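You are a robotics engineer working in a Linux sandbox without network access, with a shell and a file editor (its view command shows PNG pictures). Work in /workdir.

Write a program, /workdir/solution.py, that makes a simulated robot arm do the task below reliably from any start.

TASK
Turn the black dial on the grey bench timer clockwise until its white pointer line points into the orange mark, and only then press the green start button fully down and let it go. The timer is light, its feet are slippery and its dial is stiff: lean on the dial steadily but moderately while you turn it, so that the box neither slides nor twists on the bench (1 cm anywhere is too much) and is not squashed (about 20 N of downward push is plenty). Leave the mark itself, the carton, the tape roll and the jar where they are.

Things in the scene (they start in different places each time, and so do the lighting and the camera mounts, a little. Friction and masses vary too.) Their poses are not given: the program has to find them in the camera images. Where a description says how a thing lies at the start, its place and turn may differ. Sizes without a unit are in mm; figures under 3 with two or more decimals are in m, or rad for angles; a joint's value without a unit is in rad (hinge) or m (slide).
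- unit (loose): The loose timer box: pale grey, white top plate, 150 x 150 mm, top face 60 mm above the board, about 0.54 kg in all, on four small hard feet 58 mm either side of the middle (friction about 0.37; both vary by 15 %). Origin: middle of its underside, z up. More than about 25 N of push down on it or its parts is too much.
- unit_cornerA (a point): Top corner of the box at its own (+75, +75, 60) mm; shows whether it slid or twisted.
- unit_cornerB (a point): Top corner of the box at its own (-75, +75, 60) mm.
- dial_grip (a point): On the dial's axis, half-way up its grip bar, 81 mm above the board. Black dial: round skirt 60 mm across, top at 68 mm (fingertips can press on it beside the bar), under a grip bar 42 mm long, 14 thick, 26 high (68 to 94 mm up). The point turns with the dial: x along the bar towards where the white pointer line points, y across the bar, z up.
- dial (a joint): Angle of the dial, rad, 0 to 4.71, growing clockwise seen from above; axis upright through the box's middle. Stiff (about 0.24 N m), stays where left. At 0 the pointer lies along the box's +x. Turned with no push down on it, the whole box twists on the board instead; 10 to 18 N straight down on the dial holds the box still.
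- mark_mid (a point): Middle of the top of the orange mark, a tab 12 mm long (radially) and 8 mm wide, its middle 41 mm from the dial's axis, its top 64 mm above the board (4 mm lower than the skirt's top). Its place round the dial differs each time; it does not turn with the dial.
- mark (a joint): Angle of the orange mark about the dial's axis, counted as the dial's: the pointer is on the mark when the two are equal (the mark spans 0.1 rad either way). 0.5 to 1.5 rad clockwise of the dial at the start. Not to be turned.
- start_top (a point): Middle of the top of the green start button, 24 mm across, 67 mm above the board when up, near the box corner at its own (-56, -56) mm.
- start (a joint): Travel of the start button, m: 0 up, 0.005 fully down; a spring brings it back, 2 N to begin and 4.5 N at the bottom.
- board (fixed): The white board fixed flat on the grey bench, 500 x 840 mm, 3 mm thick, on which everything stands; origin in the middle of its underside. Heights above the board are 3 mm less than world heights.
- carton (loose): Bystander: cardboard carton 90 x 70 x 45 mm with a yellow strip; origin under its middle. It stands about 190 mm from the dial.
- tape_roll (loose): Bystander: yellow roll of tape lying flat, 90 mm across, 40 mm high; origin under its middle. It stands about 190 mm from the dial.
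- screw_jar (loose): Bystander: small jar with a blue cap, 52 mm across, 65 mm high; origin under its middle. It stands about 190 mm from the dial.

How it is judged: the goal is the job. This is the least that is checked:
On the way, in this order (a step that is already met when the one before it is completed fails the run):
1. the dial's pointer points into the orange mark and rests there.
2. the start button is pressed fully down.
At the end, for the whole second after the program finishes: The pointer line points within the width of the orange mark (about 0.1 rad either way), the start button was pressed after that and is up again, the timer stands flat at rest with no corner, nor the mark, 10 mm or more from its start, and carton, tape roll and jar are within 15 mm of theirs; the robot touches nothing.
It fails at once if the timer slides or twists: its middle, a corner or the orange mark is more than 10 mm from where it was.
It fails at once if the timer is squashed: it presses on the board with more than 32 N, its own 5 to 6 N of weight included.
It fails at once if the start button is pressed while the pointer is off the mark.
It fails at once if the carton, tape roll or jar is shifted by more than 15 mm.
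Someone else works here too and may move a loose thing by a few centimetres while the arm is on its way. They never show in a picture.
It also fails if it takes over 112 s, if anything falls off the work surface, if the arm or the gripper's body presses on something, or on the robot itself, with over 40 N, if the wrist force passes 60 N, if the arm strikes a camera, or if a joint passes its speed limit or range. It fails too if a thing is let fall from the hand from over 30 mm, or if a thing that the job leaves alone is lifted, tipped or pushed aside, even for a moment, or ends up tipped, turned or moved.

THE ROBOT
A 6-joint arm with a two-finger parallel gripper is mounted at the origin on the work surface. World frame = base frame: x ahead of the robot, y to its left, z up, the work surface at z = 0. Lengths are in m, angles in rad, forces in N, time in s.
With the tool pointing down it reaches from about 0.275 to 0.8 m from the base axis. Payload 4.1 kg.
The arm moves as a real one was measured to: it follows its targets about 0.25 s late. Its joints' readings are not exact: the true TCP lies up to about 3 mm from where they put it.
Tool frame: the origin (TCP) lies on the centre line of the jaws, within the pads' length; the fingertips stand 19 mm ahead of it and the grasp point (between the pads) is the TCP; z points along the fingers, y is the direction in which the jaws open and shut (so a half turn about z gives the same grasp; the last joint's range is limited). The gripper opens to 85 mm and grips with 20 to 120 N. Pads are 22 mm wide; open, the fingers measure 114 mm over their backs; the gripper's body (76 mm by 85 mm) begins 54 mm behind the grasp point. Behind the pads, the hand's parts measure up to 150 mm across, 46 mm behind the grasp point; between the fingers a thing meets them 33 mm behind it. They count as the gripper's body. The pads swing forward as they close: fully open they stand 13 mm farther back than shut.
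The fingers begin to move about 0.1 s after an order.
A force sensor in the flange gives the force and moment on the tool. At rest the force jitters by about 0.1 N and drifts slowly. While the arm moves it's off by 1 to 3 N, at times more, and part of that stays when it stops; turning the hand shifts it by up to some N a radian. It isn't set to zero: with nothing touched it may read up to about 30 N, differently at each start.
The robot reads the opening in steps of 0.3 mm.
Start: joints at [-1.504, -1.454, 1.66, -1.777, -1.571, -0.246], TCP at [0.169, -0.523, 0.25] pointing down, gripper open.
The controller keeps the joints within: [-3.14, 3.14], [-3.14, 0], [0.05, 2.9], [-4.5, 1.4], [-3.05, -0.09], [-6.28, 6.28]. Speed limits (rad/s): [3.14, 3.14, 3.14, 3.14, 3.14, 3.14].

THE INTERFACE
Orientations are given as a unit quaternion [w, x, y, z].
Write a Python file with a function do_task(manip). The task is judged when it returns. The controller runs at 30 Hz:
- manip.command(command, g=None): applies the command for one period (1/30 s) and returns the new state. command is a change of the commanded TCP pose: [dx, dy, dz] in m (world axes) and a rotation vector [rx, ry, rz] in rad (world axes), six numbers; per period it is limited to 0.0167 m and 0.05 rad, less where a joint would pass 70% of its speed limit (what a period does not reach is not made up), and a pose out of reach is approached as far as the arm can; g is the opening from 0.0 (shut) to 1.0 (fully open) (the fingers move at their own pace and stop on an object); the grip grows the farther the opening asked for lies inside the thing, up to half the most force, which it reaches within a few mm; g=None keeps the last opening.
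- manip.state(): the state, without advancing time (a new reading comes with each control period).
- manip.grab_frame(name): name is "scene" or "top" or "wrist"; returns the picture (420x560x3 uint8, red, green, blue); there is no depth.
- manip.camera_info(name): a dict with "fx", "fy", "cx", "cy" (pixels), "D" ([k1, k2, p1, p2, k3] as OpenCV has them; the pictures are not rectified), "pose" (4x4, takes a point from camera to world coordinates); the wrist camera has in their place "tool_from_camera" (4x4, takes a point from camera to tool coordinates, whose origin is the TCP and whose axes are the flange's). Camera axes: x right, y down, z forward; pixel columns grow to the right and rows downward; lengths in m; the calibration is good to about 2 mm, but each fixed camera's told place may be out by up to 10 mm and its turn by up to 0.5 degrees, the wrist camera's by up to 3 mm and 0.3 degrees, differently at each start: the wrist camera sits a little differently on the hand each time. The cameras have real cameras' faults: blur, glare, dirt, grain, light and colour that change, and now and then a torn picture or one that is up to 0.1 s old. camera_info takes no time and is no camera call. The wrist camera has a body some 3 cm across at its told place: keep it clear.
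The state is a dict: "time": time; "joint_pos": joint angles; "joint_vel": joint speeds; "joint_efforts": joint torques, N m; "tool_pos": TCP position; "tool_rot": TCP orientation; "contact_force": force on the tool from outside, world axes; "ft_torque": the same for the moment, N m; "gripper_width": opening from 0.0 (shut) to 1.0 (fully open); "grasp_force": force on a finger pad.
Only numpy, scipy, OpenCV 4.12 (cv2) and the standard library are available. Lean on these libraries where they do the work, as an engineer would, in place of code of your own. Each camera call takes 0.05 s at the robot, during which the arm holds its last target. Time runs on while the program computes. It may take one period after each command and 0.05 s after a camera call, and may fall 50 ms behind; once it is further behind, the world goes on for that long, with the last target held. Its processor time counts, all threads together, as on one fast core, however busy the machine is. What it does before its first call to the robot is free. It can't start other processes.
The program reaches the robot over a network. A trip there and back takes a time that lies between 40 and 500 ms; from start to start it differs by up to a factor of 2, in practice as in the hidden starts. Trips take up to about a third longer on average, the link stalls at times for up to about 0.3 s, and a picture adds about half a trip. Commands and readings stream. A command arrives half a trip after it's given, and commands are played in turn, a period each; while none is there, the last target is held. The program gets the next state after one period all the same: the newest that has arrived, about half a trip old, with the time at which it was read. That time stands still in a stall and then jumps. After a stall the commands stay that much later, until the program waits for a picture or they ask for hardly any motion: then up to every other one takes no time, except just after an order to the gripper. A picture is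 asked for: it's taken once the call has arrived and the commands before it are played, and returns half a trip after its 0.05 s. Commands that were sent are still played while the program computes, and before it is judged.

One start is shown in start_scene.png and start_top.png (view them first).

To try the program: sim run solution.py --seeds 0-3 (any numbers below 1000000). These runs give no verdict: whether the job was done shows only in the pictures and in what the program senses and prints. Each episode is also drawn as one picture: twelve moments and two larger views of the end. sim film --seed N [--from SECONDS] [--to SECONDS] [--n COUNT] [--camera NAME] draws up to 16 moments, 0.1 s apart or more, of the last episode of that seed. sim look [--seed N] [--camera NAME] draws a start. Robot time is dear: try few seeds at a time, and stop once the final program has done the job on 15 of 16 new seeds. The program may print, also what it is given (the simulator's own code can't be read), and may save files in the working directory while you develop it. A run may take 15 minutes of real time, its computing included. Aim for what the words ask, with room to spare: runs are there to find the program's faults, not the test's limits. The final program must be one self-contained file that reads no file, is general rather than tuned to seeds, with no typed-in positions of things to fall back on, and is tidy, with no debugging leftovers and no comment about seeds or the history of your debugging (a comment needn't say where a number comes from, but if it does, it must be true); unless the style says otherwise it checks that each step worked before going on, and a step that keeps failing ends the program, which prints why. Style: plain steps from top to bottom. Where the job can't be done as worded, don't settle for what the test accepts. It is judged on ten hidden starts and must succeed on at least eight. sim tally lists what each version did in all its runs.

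View /workdir/start_scene.png

View /workdir/start_top.png

```bash
cd /workdir; ls -la; sim --help; sim run --help; sim look --help; sim film --help; nproc
```

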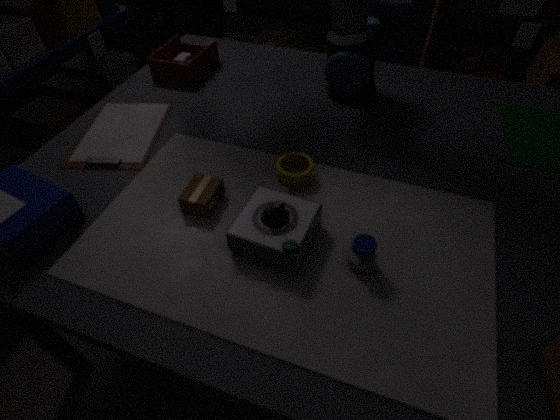

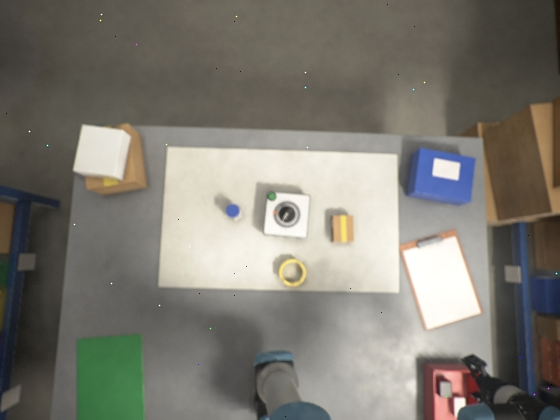

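```text
total 676
drwxr-xr-x  3 agent agent   4096 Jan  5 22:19 .
drwxr-xr-x 23 root  root    4096 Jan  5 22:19 ..
drwxr-xr-x  2 agent agent   4096 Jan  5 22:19 pics
-rw-r--r--  1 agent agent 421968 Jan  1  1970 start_scene.png
-rw-r--r--  1 agent agent 252139 Jan  1  1970 start_top.png
usage: sim [-h] {run,look,film,tally} ...

positional arguments:
  {run,look,film,tally}

options:
  -h, --help            show this help message and exit
usage: sim run [-h] [--seeds SEEDS] [--film] program

positional arguments:
  program

options:
  -h, --help     show this help message and exit
  --seeds SEEDS
  --film
usage: sim look [-h] [--seed SEED] [--camera CAMERA]

options:
  -h, --help       show this help message and exit
  --seed SEED
  --camera CAMERA
usage: sim film [-h] [--seed SEED] [--from START] [--to STOP] [--n N]
                [--camera CAMERA]

options:
  -h, --help       show this help message and exit
  --seed SEED
  --from START
  --to STOP
  --n N
  --camera CAMERA
4
```

```bash
cd /workdir; for s in 1 2 3 4 5 6; do sim look --seed $s --camera top; done; sim look --seed 1 --camera wrist; sim look --seed 1; ls pics; sim tally; python3 -c "import cv2,scipy;print(cv2.__version__,scipy.__version__)"
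```

```text
picture: /workdir/pics/look_1.png
picture: /workdir/pics/look_2.png
picture: /workdir/pics/look_3.png
picture: /workdir/pics/look_4.png
picture: /workdir/pics/look_5.png
picture: /workdir/pics/look_6.png
picture: /workdir/pics/look_7.png
picture: /workdir/pics/look_8.png
look_1.png
look_2.png
look_3.png
look_4.png
look_5.png
look_6.png
look_7.png
look_8.png
no runs yet
4.12.0 1.16.1
```

```bash
cd /workdir; python3 -c "
import cv2,numpy as np
I=[cv2.imread(f'pics/look_{i}.png') for i in range(1,9)];print([i.shape for i in I])
I.append(I[0]*0)
cv2.imwrite('m.png',np.vstack([np.hstack(I[i:i+3]) for i in (0,3,6)]))"
```

View /workdir/m.png

```text
[(420, 560, 3), (420, 560, 3), (420, 560, 3), (420, 560, 3), (420, 560, 3), (420, 560, 3), (420, 560, 3), (420, 560, 3)]
```

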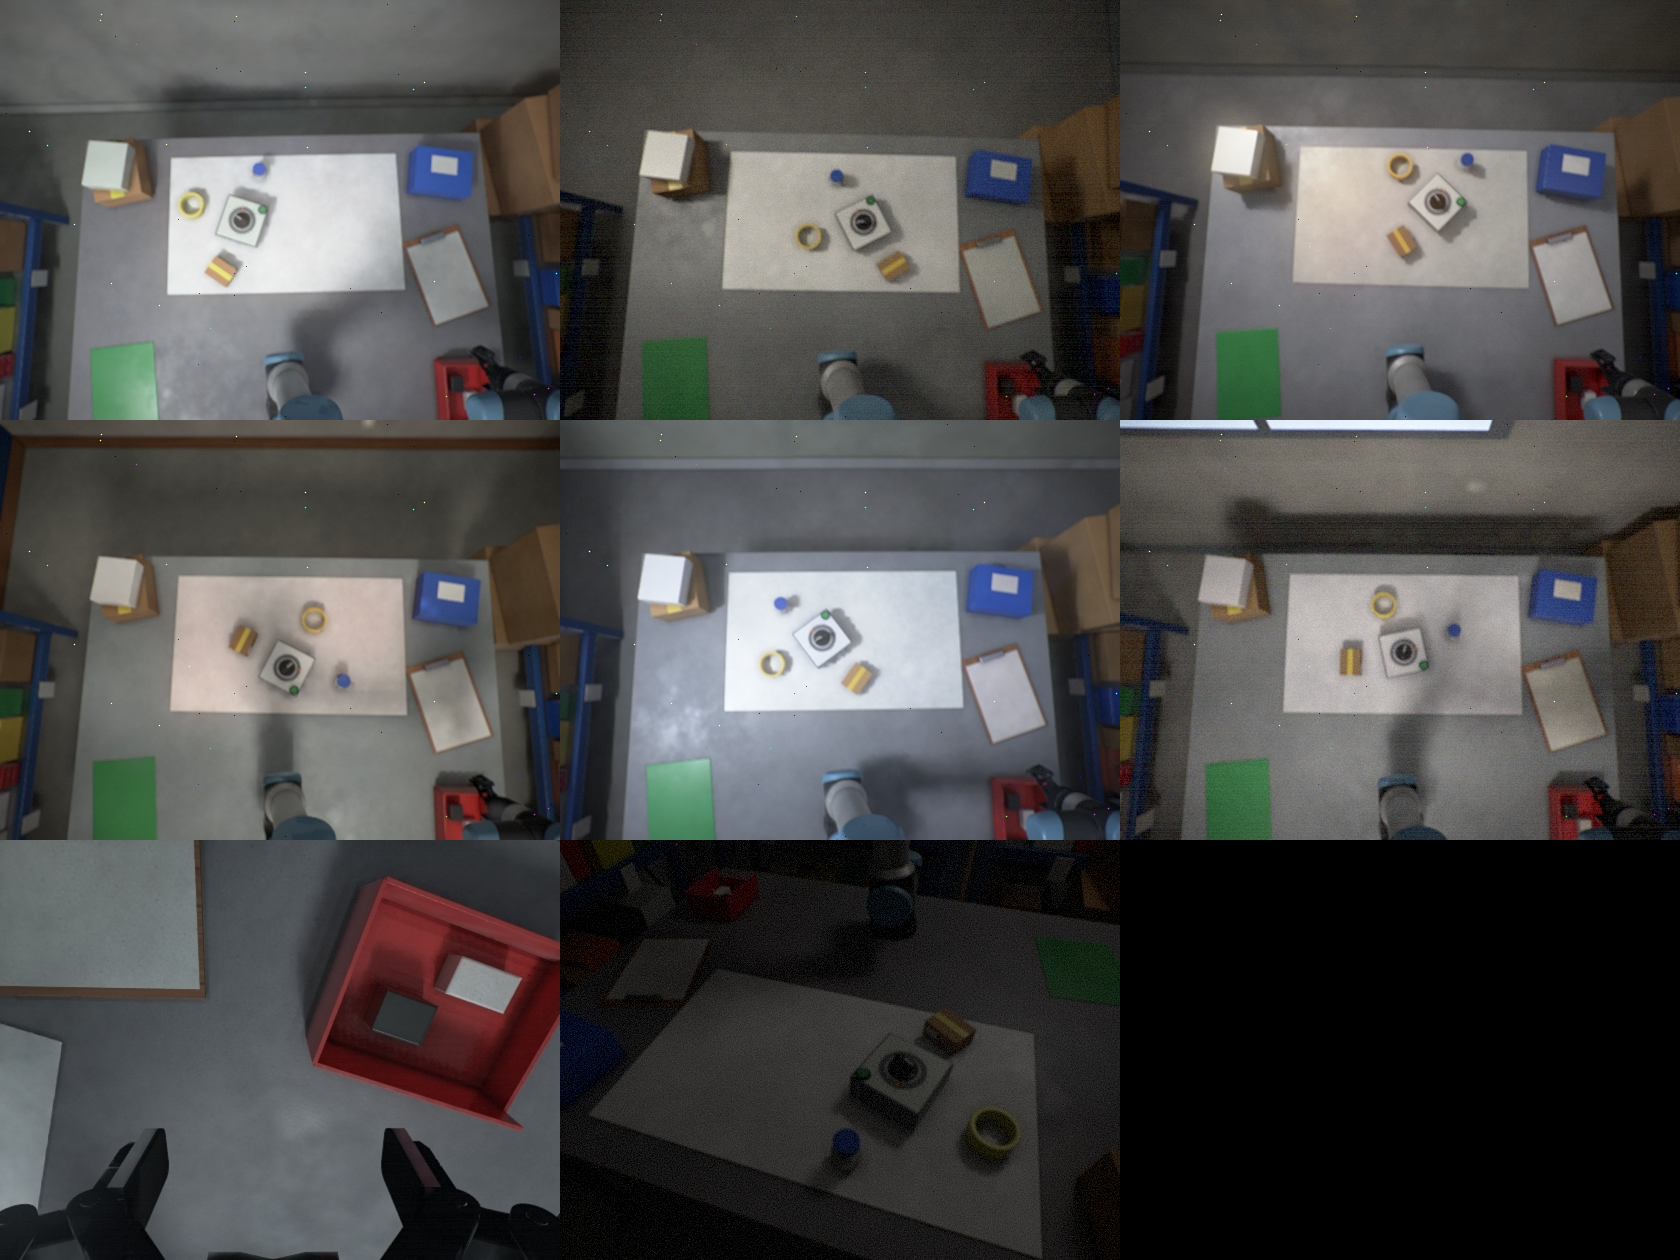

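```bash
cd /workdir; mkdir -p d; cat > p0.py <<'E'
import numpy as np, pickle
def do_task(m):
    np.set_printoptions(precision=4,suppress=True)
    for n in ("top","scene","wrist"): print(n,m.camera_info(n))
    print(m.state())
    pickle.dump(({n:m.camera_info(n) for n in ("top","scene","wrist")},m.grab_frame("top")),open("/workdir/d/info.pkl","wb"))
    print(m.state()["time"])
E
sim run p0.py --seeds 1; ls d
```

```text
seed 1: ran (1.62 s)
  peaks (forces smoothed over 0.04 s; joint_speed as a share of its limit): {'wrist_N': 0.02, 'joint_speed': 0.0}
  printed:
    top {'fx': 343.11375, 'fy': 342.67625, 'cx': 284.51375, 'cy': 216.36875, 'D': array([-0.0497,  0.0605,  0.0004,  0.0007, -0.0203]), 'pose': array([[-0.0199, -0.9896,  0.1424,  0.455 ],
           [-0.9998,  0.0205,  0.0034,  0.0096],
           [-0.0063, -0.1423, -0.9898,  1.2282],
           [ 0.    ,  0.    ,  0.    ,  1.    ]])}
    scene {'fx': 376.075, 'fy': 375.90000000000003, 'cx': 280.375, 'cy': 209.85, 'D': array([-0.028 ,  0.0185,  0.    ,  0.    ,  0.    ]), 'pose': array([[-0.3012,  0.7118, -0.6345,  1.0972],
           [ 0.9535,  0.2306, -0.194 ,  0.165 ],
           [ 0.0082, -0.6635, -0.7482,  0.6285],
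           [ 0.    ,  0.    ,  0.    ,  1.    ]])}
    wrist {'fx': 378.91875, 'fy': 378.41125, 'cx': 277.53125, 'cy': 210.34875, 'D': array([-0.0522,  0.0589,  0.0002,  0.0008, -0.0194]), 'tool_from_camera': array([[ 0.0009, -0.9455, -0.3255,  0.083 ],
           [ 1.    ,  0.0012, -0.0009, -0.0002],
           [ 0.0013, -0.3255,  0.9455, -0.1242],
           [ 0.    ,  0.    ,  0.    ,  1.    ]])}
    {'time': 0.0, 'joint_pos': array([-1.5041, -1.4535,  1.66  , -1.7773, -1.5708, -0.2461]), 'joint_vel': array([-0.0007,  0.0005, -0.0026, -0.0003,  0.0037,  0.0027]), 'joint_efforts': array([  0.0415, -27.7618, -22.6656,  -2.5504,   0.0328,   0.0373]), 'tool_pos': array([ 0.1692, -0.5233,  0.2503]), 'tool_rot': array([ 0.    ,  0.8086, -0.5883,  0.    ]), 'contact_force': array([ 1.0344, -7.7464, -3.3645]), 'ft_torque': array([0.0216, 0.    , 0.0152]), 'grasp_force': 0.0, 'gripper_width': 1.0004683840749415}
    0.2333
1 run
info.pkl
```

```bash
cd /workdir; cat > base.py <<'E'
import cv2
import numpy as np
from scipy.spatial.transform import Rotation

cv2.setNumThreads(1)
DT = 1/30
def wrap(a): return (a+np.pi)%(2*np.pi)-np.pi
def tool_rotation(s): return Rotation.from_quat(np.roll(s["tool_rot"],-1))
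def down(yaw): return Rotation.from_euler("xz",[np.pi,yaw])
class View:
    def __init__(s,img,info,pose):
        s.image=img; s.pose=pose; s.D=np.asarray(info["D"],float)
        s.K=np.array([[info["fx"],0,info["cx"]],[0,info["fy"],info["cy"]],[0,0,1]])
    def plan(s,centre,z,half,step):
        n=int(round(half/step))
        to_world=np.array([[step,0,centre[0]-n*step],[0,step,centre[1]-n*step],[0,0,z],[0,0,1]])
        H=(np.linalg.inv(s.pose)@to_world)[:3]
        mx,my=cv2.initUndistortRectifyMap(s.K,s.D,np.linalg.inv(H),np.eye(3),(2*n+1,2*n+1),cv2.CV_32FC1)
        return cv2.remap(s.image,mx,my,cv2.INTER_LINEAR).astype(np.float32)
def ring(r0,r1,step):
    n=int(np.ceil(r1/step)); r=np.hypot(*np.mgrid[-n:n+1,-n:n+1])*step
    return ((r>=r0)&(r<=r1)).astype(np.uint8)
def ring_mean(im,r0,r1,step):
    k=ring(r0,r1,step).astype(np.float32); return cv2.filter2D(im,-1,k/k.sum())
def find_timer(v,centre,half):
    step=0.003
    p=v.plan(centre,0.07,half,step)+8
    L=np.log(p.max(2))
    dark=ring_mean(L,.052,.066,step)-ring_mean(L,0,.028,step)
    g=np.log(p[...,1]/np.maximum(p[...,0],p[...,2]))
    g=ring_mean(g,0,.010,step)-np.maximum(ring_mean(g,.018,.026,step),0)
    g=cv2.dilate(g,ring(.074,.085,step))
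    sc=np.clip(dark,0,None)*np.clip(g,0,None)
    r,c=np.unravel_index(sc.argmax(),sc.shape)
    s2=sc.copy(); cv2.circle(s2,(int(c),int(r)),15,0,-1)
    return np.array(centre)+(np.array([c,r])-len(p)//2)*step,dark[r,c],g[r,c],s2.max()/sc.max()
E
python3 -c "
from base import *
import pickle
info,im=pickle.load(open('d/info.pkl','rb'))
for f in ['start_top.png']+[f'pics/look_{i}.png' for i in range(1,7)]:
    print(find_timer(View(cv2.medianBlur(cv2.imread(f)[...,::-1].copy(),3),info['top'],info['top']['pose']),(.55,0),.5))
"
cat base.py > p1.py; cat >> p1.py <<'E'
import pickle,time
class Arm:
    def __init__(a,m):
        a.m=m; a.s=m.state(); a.p=np.array(a.s["tool_pos"]); a.R=tool_rotation(a.s); x=a.R.apply([1,0,0]); a.yaw=np.arctan2(x[1],x[0]); a.log=[]
    def step(a,p,yaw,g=None):
        R=down(yaw)
        a.s=a.m.command(np.r_[p-a.p,(R*a.R.inv()).as_rotvec()],g); a.p=np.array(p);a.R=R;a.yaw=yaw
        a.log.append((a.p,yaw,a.s))
    def move(a,p,yaw):
        p0,y0=a.p,a.yaw; p=np.array(p)
        n=int(max(np.linalg.norm(p-p0)/.22,abs(yaw-y0)/.7,.5)/DT)
        for i in range(1,n+1):
            u=(1-np.cos(np.pi*i/n))/2; a.step(p0+(p-p0)*u,y0+(yaw-y0)*u)
    def wait(a,t,g=None):
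        for i in range(int(t/DT)): a.step(a.p,a.yaw,g)
def do_task(m):
    np.set_printoptions(precision=4,suppress=True)
    a=Arm(m); ti=m.camera_info("top"); wi=m.camera_info("wrist")
    r=find_timer(View(cv2.medianBlur(m.grab_frame("top"),3),ti,ti["pose"]),(.55,0),.5); print(r); c=r[0]
    y=np.arctan2(c[1],c[0]); out=[]
    for z,yaw in ((.22,y),(.16,y),(.16,y+1.5)):
        a.move([*c,z],yaw); a.wait(1.2)
        im=m.grab_frame("wrist"); a.wait(.04); s=a.s
        print(s["time"],s["tool_pos"]-a.p,(tool_rotation(s)*a.R.inv()).as_rotvec(),s["contact_force"],s["joint_pos"])
        out.append((im,s))
    pickle.dump((wi,c,out,a.log),open(f"/workdir/d/e_{c[0]:.3f}_{c[1]:.3f}.pkl","wb"))
E
```

```text
(array([0.631, 0.006]), np.float32(0.948472), np.float32(0.34245843), np.float32(0.28517765))
(array([0.613, 0.159]), np.float32(0.81688595), np.float32(0.25775406), np.float32(0.2793757))
(array([ 0.601, -0.051]), np.float32(1.1544476), np.float32(0.42052633), np.float32(0.17610468))
(array([ 0.67 , -0.102]), np.float32(0.883533), np.float32(0.38481486), np.float32(0.31805348))
(array([0.517, 0.009]), np.float32(1.0238004), np.float32(0.37712833), np.float32(0.09514818))
(array([0.619, 0.09 ]), np.float32(0.7961302), np.float32(0.22090684), np.float32(0.28848365))
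(array([0.571, 0.018]), np.float32(1.0160904), np.float32(0.35260874), np.float32(0.08991474))
```

```bash
cd /workdir; sim run p1.py --seeds 1-3; python3 -c "
import pickle,glob,cv2,numpy as np
cv2.imwrite('m.png',np.vstack([np.hstack([o[0] for o in pickle.load(open(f,'rb'))[2]]) for f in sorted(glob.glob('d/e_*'))])[...,::-1])"
```

View /workdir/m.png

```text
seed 1: ran (12.75 s)
  peaks (forces smoothed over 0.04 s; joint_speed as a share of its limit): {'wrist_N': 0.69, 'joint_speed': 0.34}
  printed:
    (array([0.613, 0.159]), np.float32(0.816154), np.float32(0.2583182), np.float32(0.27942643))
    5.4583 [ 0.  0. -0.] [-0.  0.  0.] [ 2.2917 -0.4654 -3.2113] [ 0.0406 -1.2411  1.4746 -1.8043 -1.5708 -0.2132]
    7.55 [ 0.  0. -0.] [0. 0. 0.] [ 2.813  -0.0977 -3.0484] [ 0.0406 -1.1986  1.5761 -1.9483 -1.5708 -0.2132]
    11.2583 [ 0.  0. -0.] [-0.  0.  0.] [-4.0102  1.513  -2.9205] [ 0.0406 -1.1986  1.5761 -1.9483 -1.5708 -1.7132]
seed 2: ran (12.57 s)
  peaks (forces smoothed over 0.04 s; joint_speed as a share of its limit): {'wrist_N': 0.73, 'joint_speed': 0.34}
  printed:
    (array([ 0.616, -0.069]), np.float32(1.164393), np.float32(0.41354138), np.float32(0.16903439))
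    4.7333 [-0. -0.  0.] [-0. -0. -0.] [ -0.0769  -0.9689 -10.3947] [-0.3295 -1.2727  1.5171 -1.8152 -1.5708 -0.2179]
    7.075 [-0. -0. -0.] [-0.  0. -0.] [  0.018   -0.9927 -11.2496] [-0.3295 -1.2286  1.6185 -1.9606 -1.5708 -0.2179]
    10.95 [-0. -0.  0.] [ 0. -0. -0.] [ -3.0757  -0.8004 -11.4946] [-0.3295 -1.2286  1.6184 -1.9606 -1.5708 -1.7179]
seed 3: ran (12.05 s)
  peaks (forces smoothed over 0.04 s; joint_speed as a share of its limit): {'wrist_N': 0.66, 'joint_speed': 0.34}
  printed:
    (array([ 0.661, -0.096]), np.float32(0.884037), np.float32(0.37993702), np.float32(0.31877458))
    4.7167 [-0. -0. -0.] [ 0.  0. -0.] [1.415  0.4742 0.3049] [-0.3462 -1.1588  1.3592 -1.7712 -1.5708 -0.202 ]
    6.825 [-0. -0. -0.] [-0.  0. -0.] [2.0635 0.8008 0.5381] [-0.3462 -1.1205  1.4619 -1.9122 -1.5708 -0.202 ]
    10.525 [-0. -0. -0.] [ 0. -0. -0.] [ 1.0932 -1.4974  0.4587] [-0.3462 -1.1205  1.4619 -1.9122 -1.5708 -1.702 ]
seed 1 drawn, picture: /workdir/pics/film_4_1.png
seed 2 drawn, picture: /workdir/pics/film_4_2.png
seed 3 drawn, picture: /workdir/pics/film_4_3.png
3 run
```

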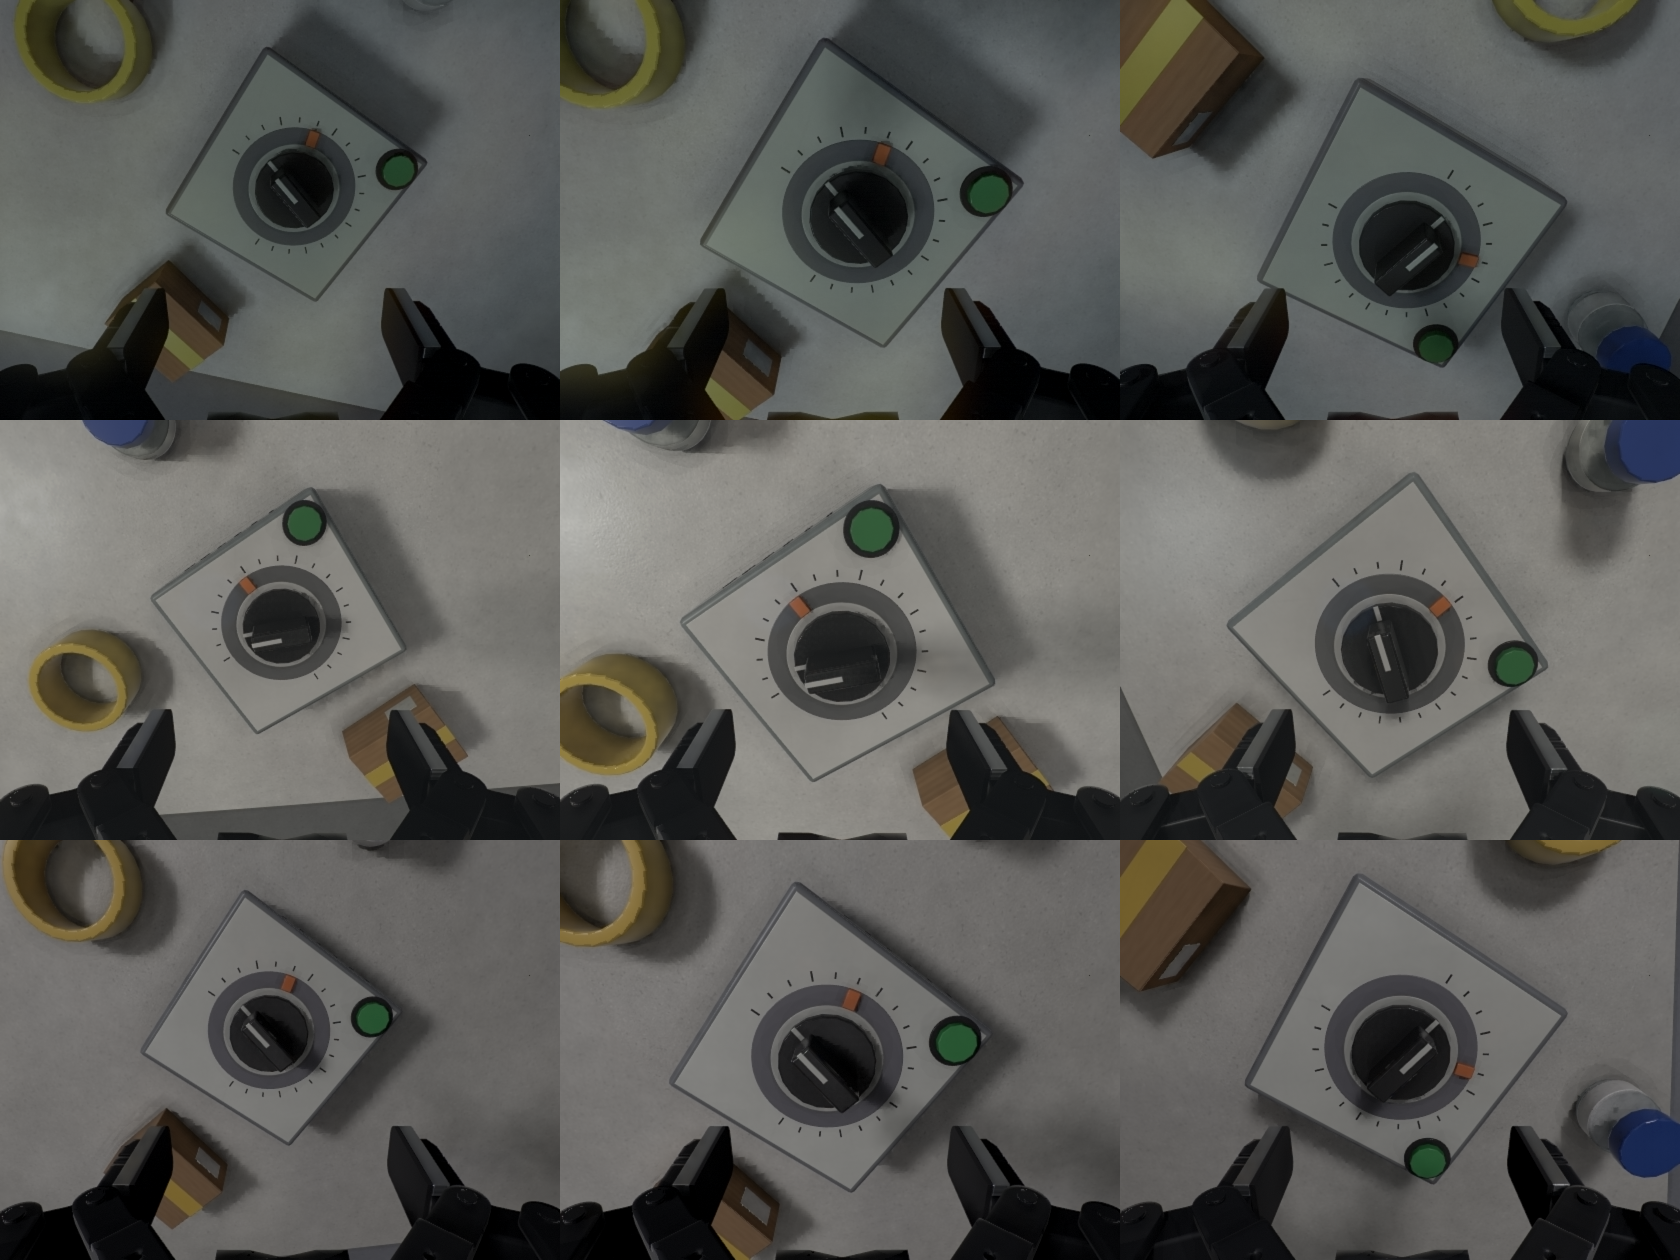

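```bash
cd /workdir; cat > t.py <<'E'
from base import *
import pickle,glob
rows=[]
for f in sorted(glob.glob('d/e_*')):
    wi,c,out,log=pickle.load(open(f,'rb')); row=[]
    for im,s in out:
        T=np.eye(4);T[:3,:3]=tool_rotation(s).as_matrix();T[:3,3]=s['tool_pos']
        v=View(im,wi,T@wi['tool_from_camera']); r=find_timer(v,c,.18); cc=r[0]
        for it in range(2):
            p=v.plan(cc,.064,.07,.00025); L=np.log(cv2.GaussianBlur(p.mean(2),(0,0),2)+5)
            a=np.arange(180)*np.pi/90; rr=np.arange(.042,.054,.00025) if it==0 else np.arange(R-.002,R+.002,.0001)
            P=cv2.remap(L,(280+np.outer(np.cos(a),rr)/.00025).astype('f4'),(280+np.outer(np.sin(a),rr)/.00025).astype('f4'),1)
            e=rr[np.gradient(P,axis=1).argmax(1)]
            from scipy.optimize import least_squares
            q=least_squares(lambda x:np.hypot(e*np.cos(a)-x[0],e*np.sin(a)-x[1])-x[2],[0,0,.048],loss='cauchy',f_scale=.0003)
            cc=cc+q.x[:2];R=q.x[2]
        print(r,cc,R,np.median(abs(q.fun)))
        row.append(np.clip(v.plan(cc,.064,.07,.00025)*1.8,0,255))
    rows.append(np.hstack(row))
cv2.imwrite('m.png',np.vstack(rows)[...,::-1].astype('u1'))
E
python3 t.py
```

View /workdir/m.png

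```text
(array([0.622, 0.15 ]), np.float32(1.407623), np.float32(0.400531), np.float32(0.07231415)) [0.61977181 0.1485862 ] 0.04686741314665819 8.828094530966696e-05
(array([0.622, 0.15 ]), np.float32(1.4407341), np.float32(0.42266965), np.float32(0.70760924)) [0.61966812 0.14832779] 0.04689014492208904 8.674207096239644e-05
(array([ 0.664, -0.012]), np.float32(1.527055), np.float32(0.45379472), np.float32(0.83940744)) [ 0.66292668 -0.00955358] 0.04323573503200495 0.000788834982915803
(array([ 0.607, -0.072]), np.float32(1.2061844), np.float32(0.40958402), np.float32(0.71203524)) [ 0.60659928 -0.07005595] 0.04672671746019636 7.946380348232071e-05
(array([ 0.607, -0.072]), np.float32(1.2098796), np.float32(0.4107662), np.float32(0.8165204)) [ 0.60641829 -0.07005459] 0.04670843596928986 8.17657816430152e-05
(array([ 0.61 , -0.072]), np.float32(1.1046515), np.float32(0.42992398), np.float32(0.66292554)) [ 0.6097169  -0.07229744] 0.04669103752031689 8.94754909165664e-05
(array([ 0.664, -0.09 ]), np.float32(1.3407164), np.float32(0.46597317), np.float32(0.09080744)) [ 0.66292036 -0.08875743] 0.04696533633713366 8.184702635300259e-05
(array([ 0.661, -0.09 ]), np.float32(1.3555841), np.float32(0.4750269), np.float32(0.37107125)) [ 0.66269278 -0.08901718] 0.047009669863434876 7.04079381632812e-05
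(array([ 0.664, -0.09 ]), np.float32(1.3617313), np.float32(0.4723717), np.float32(0.8494452)) [ 0.66365483 -0.0900482 ] 0.04698635407619918 3.700370002232903e-05
```

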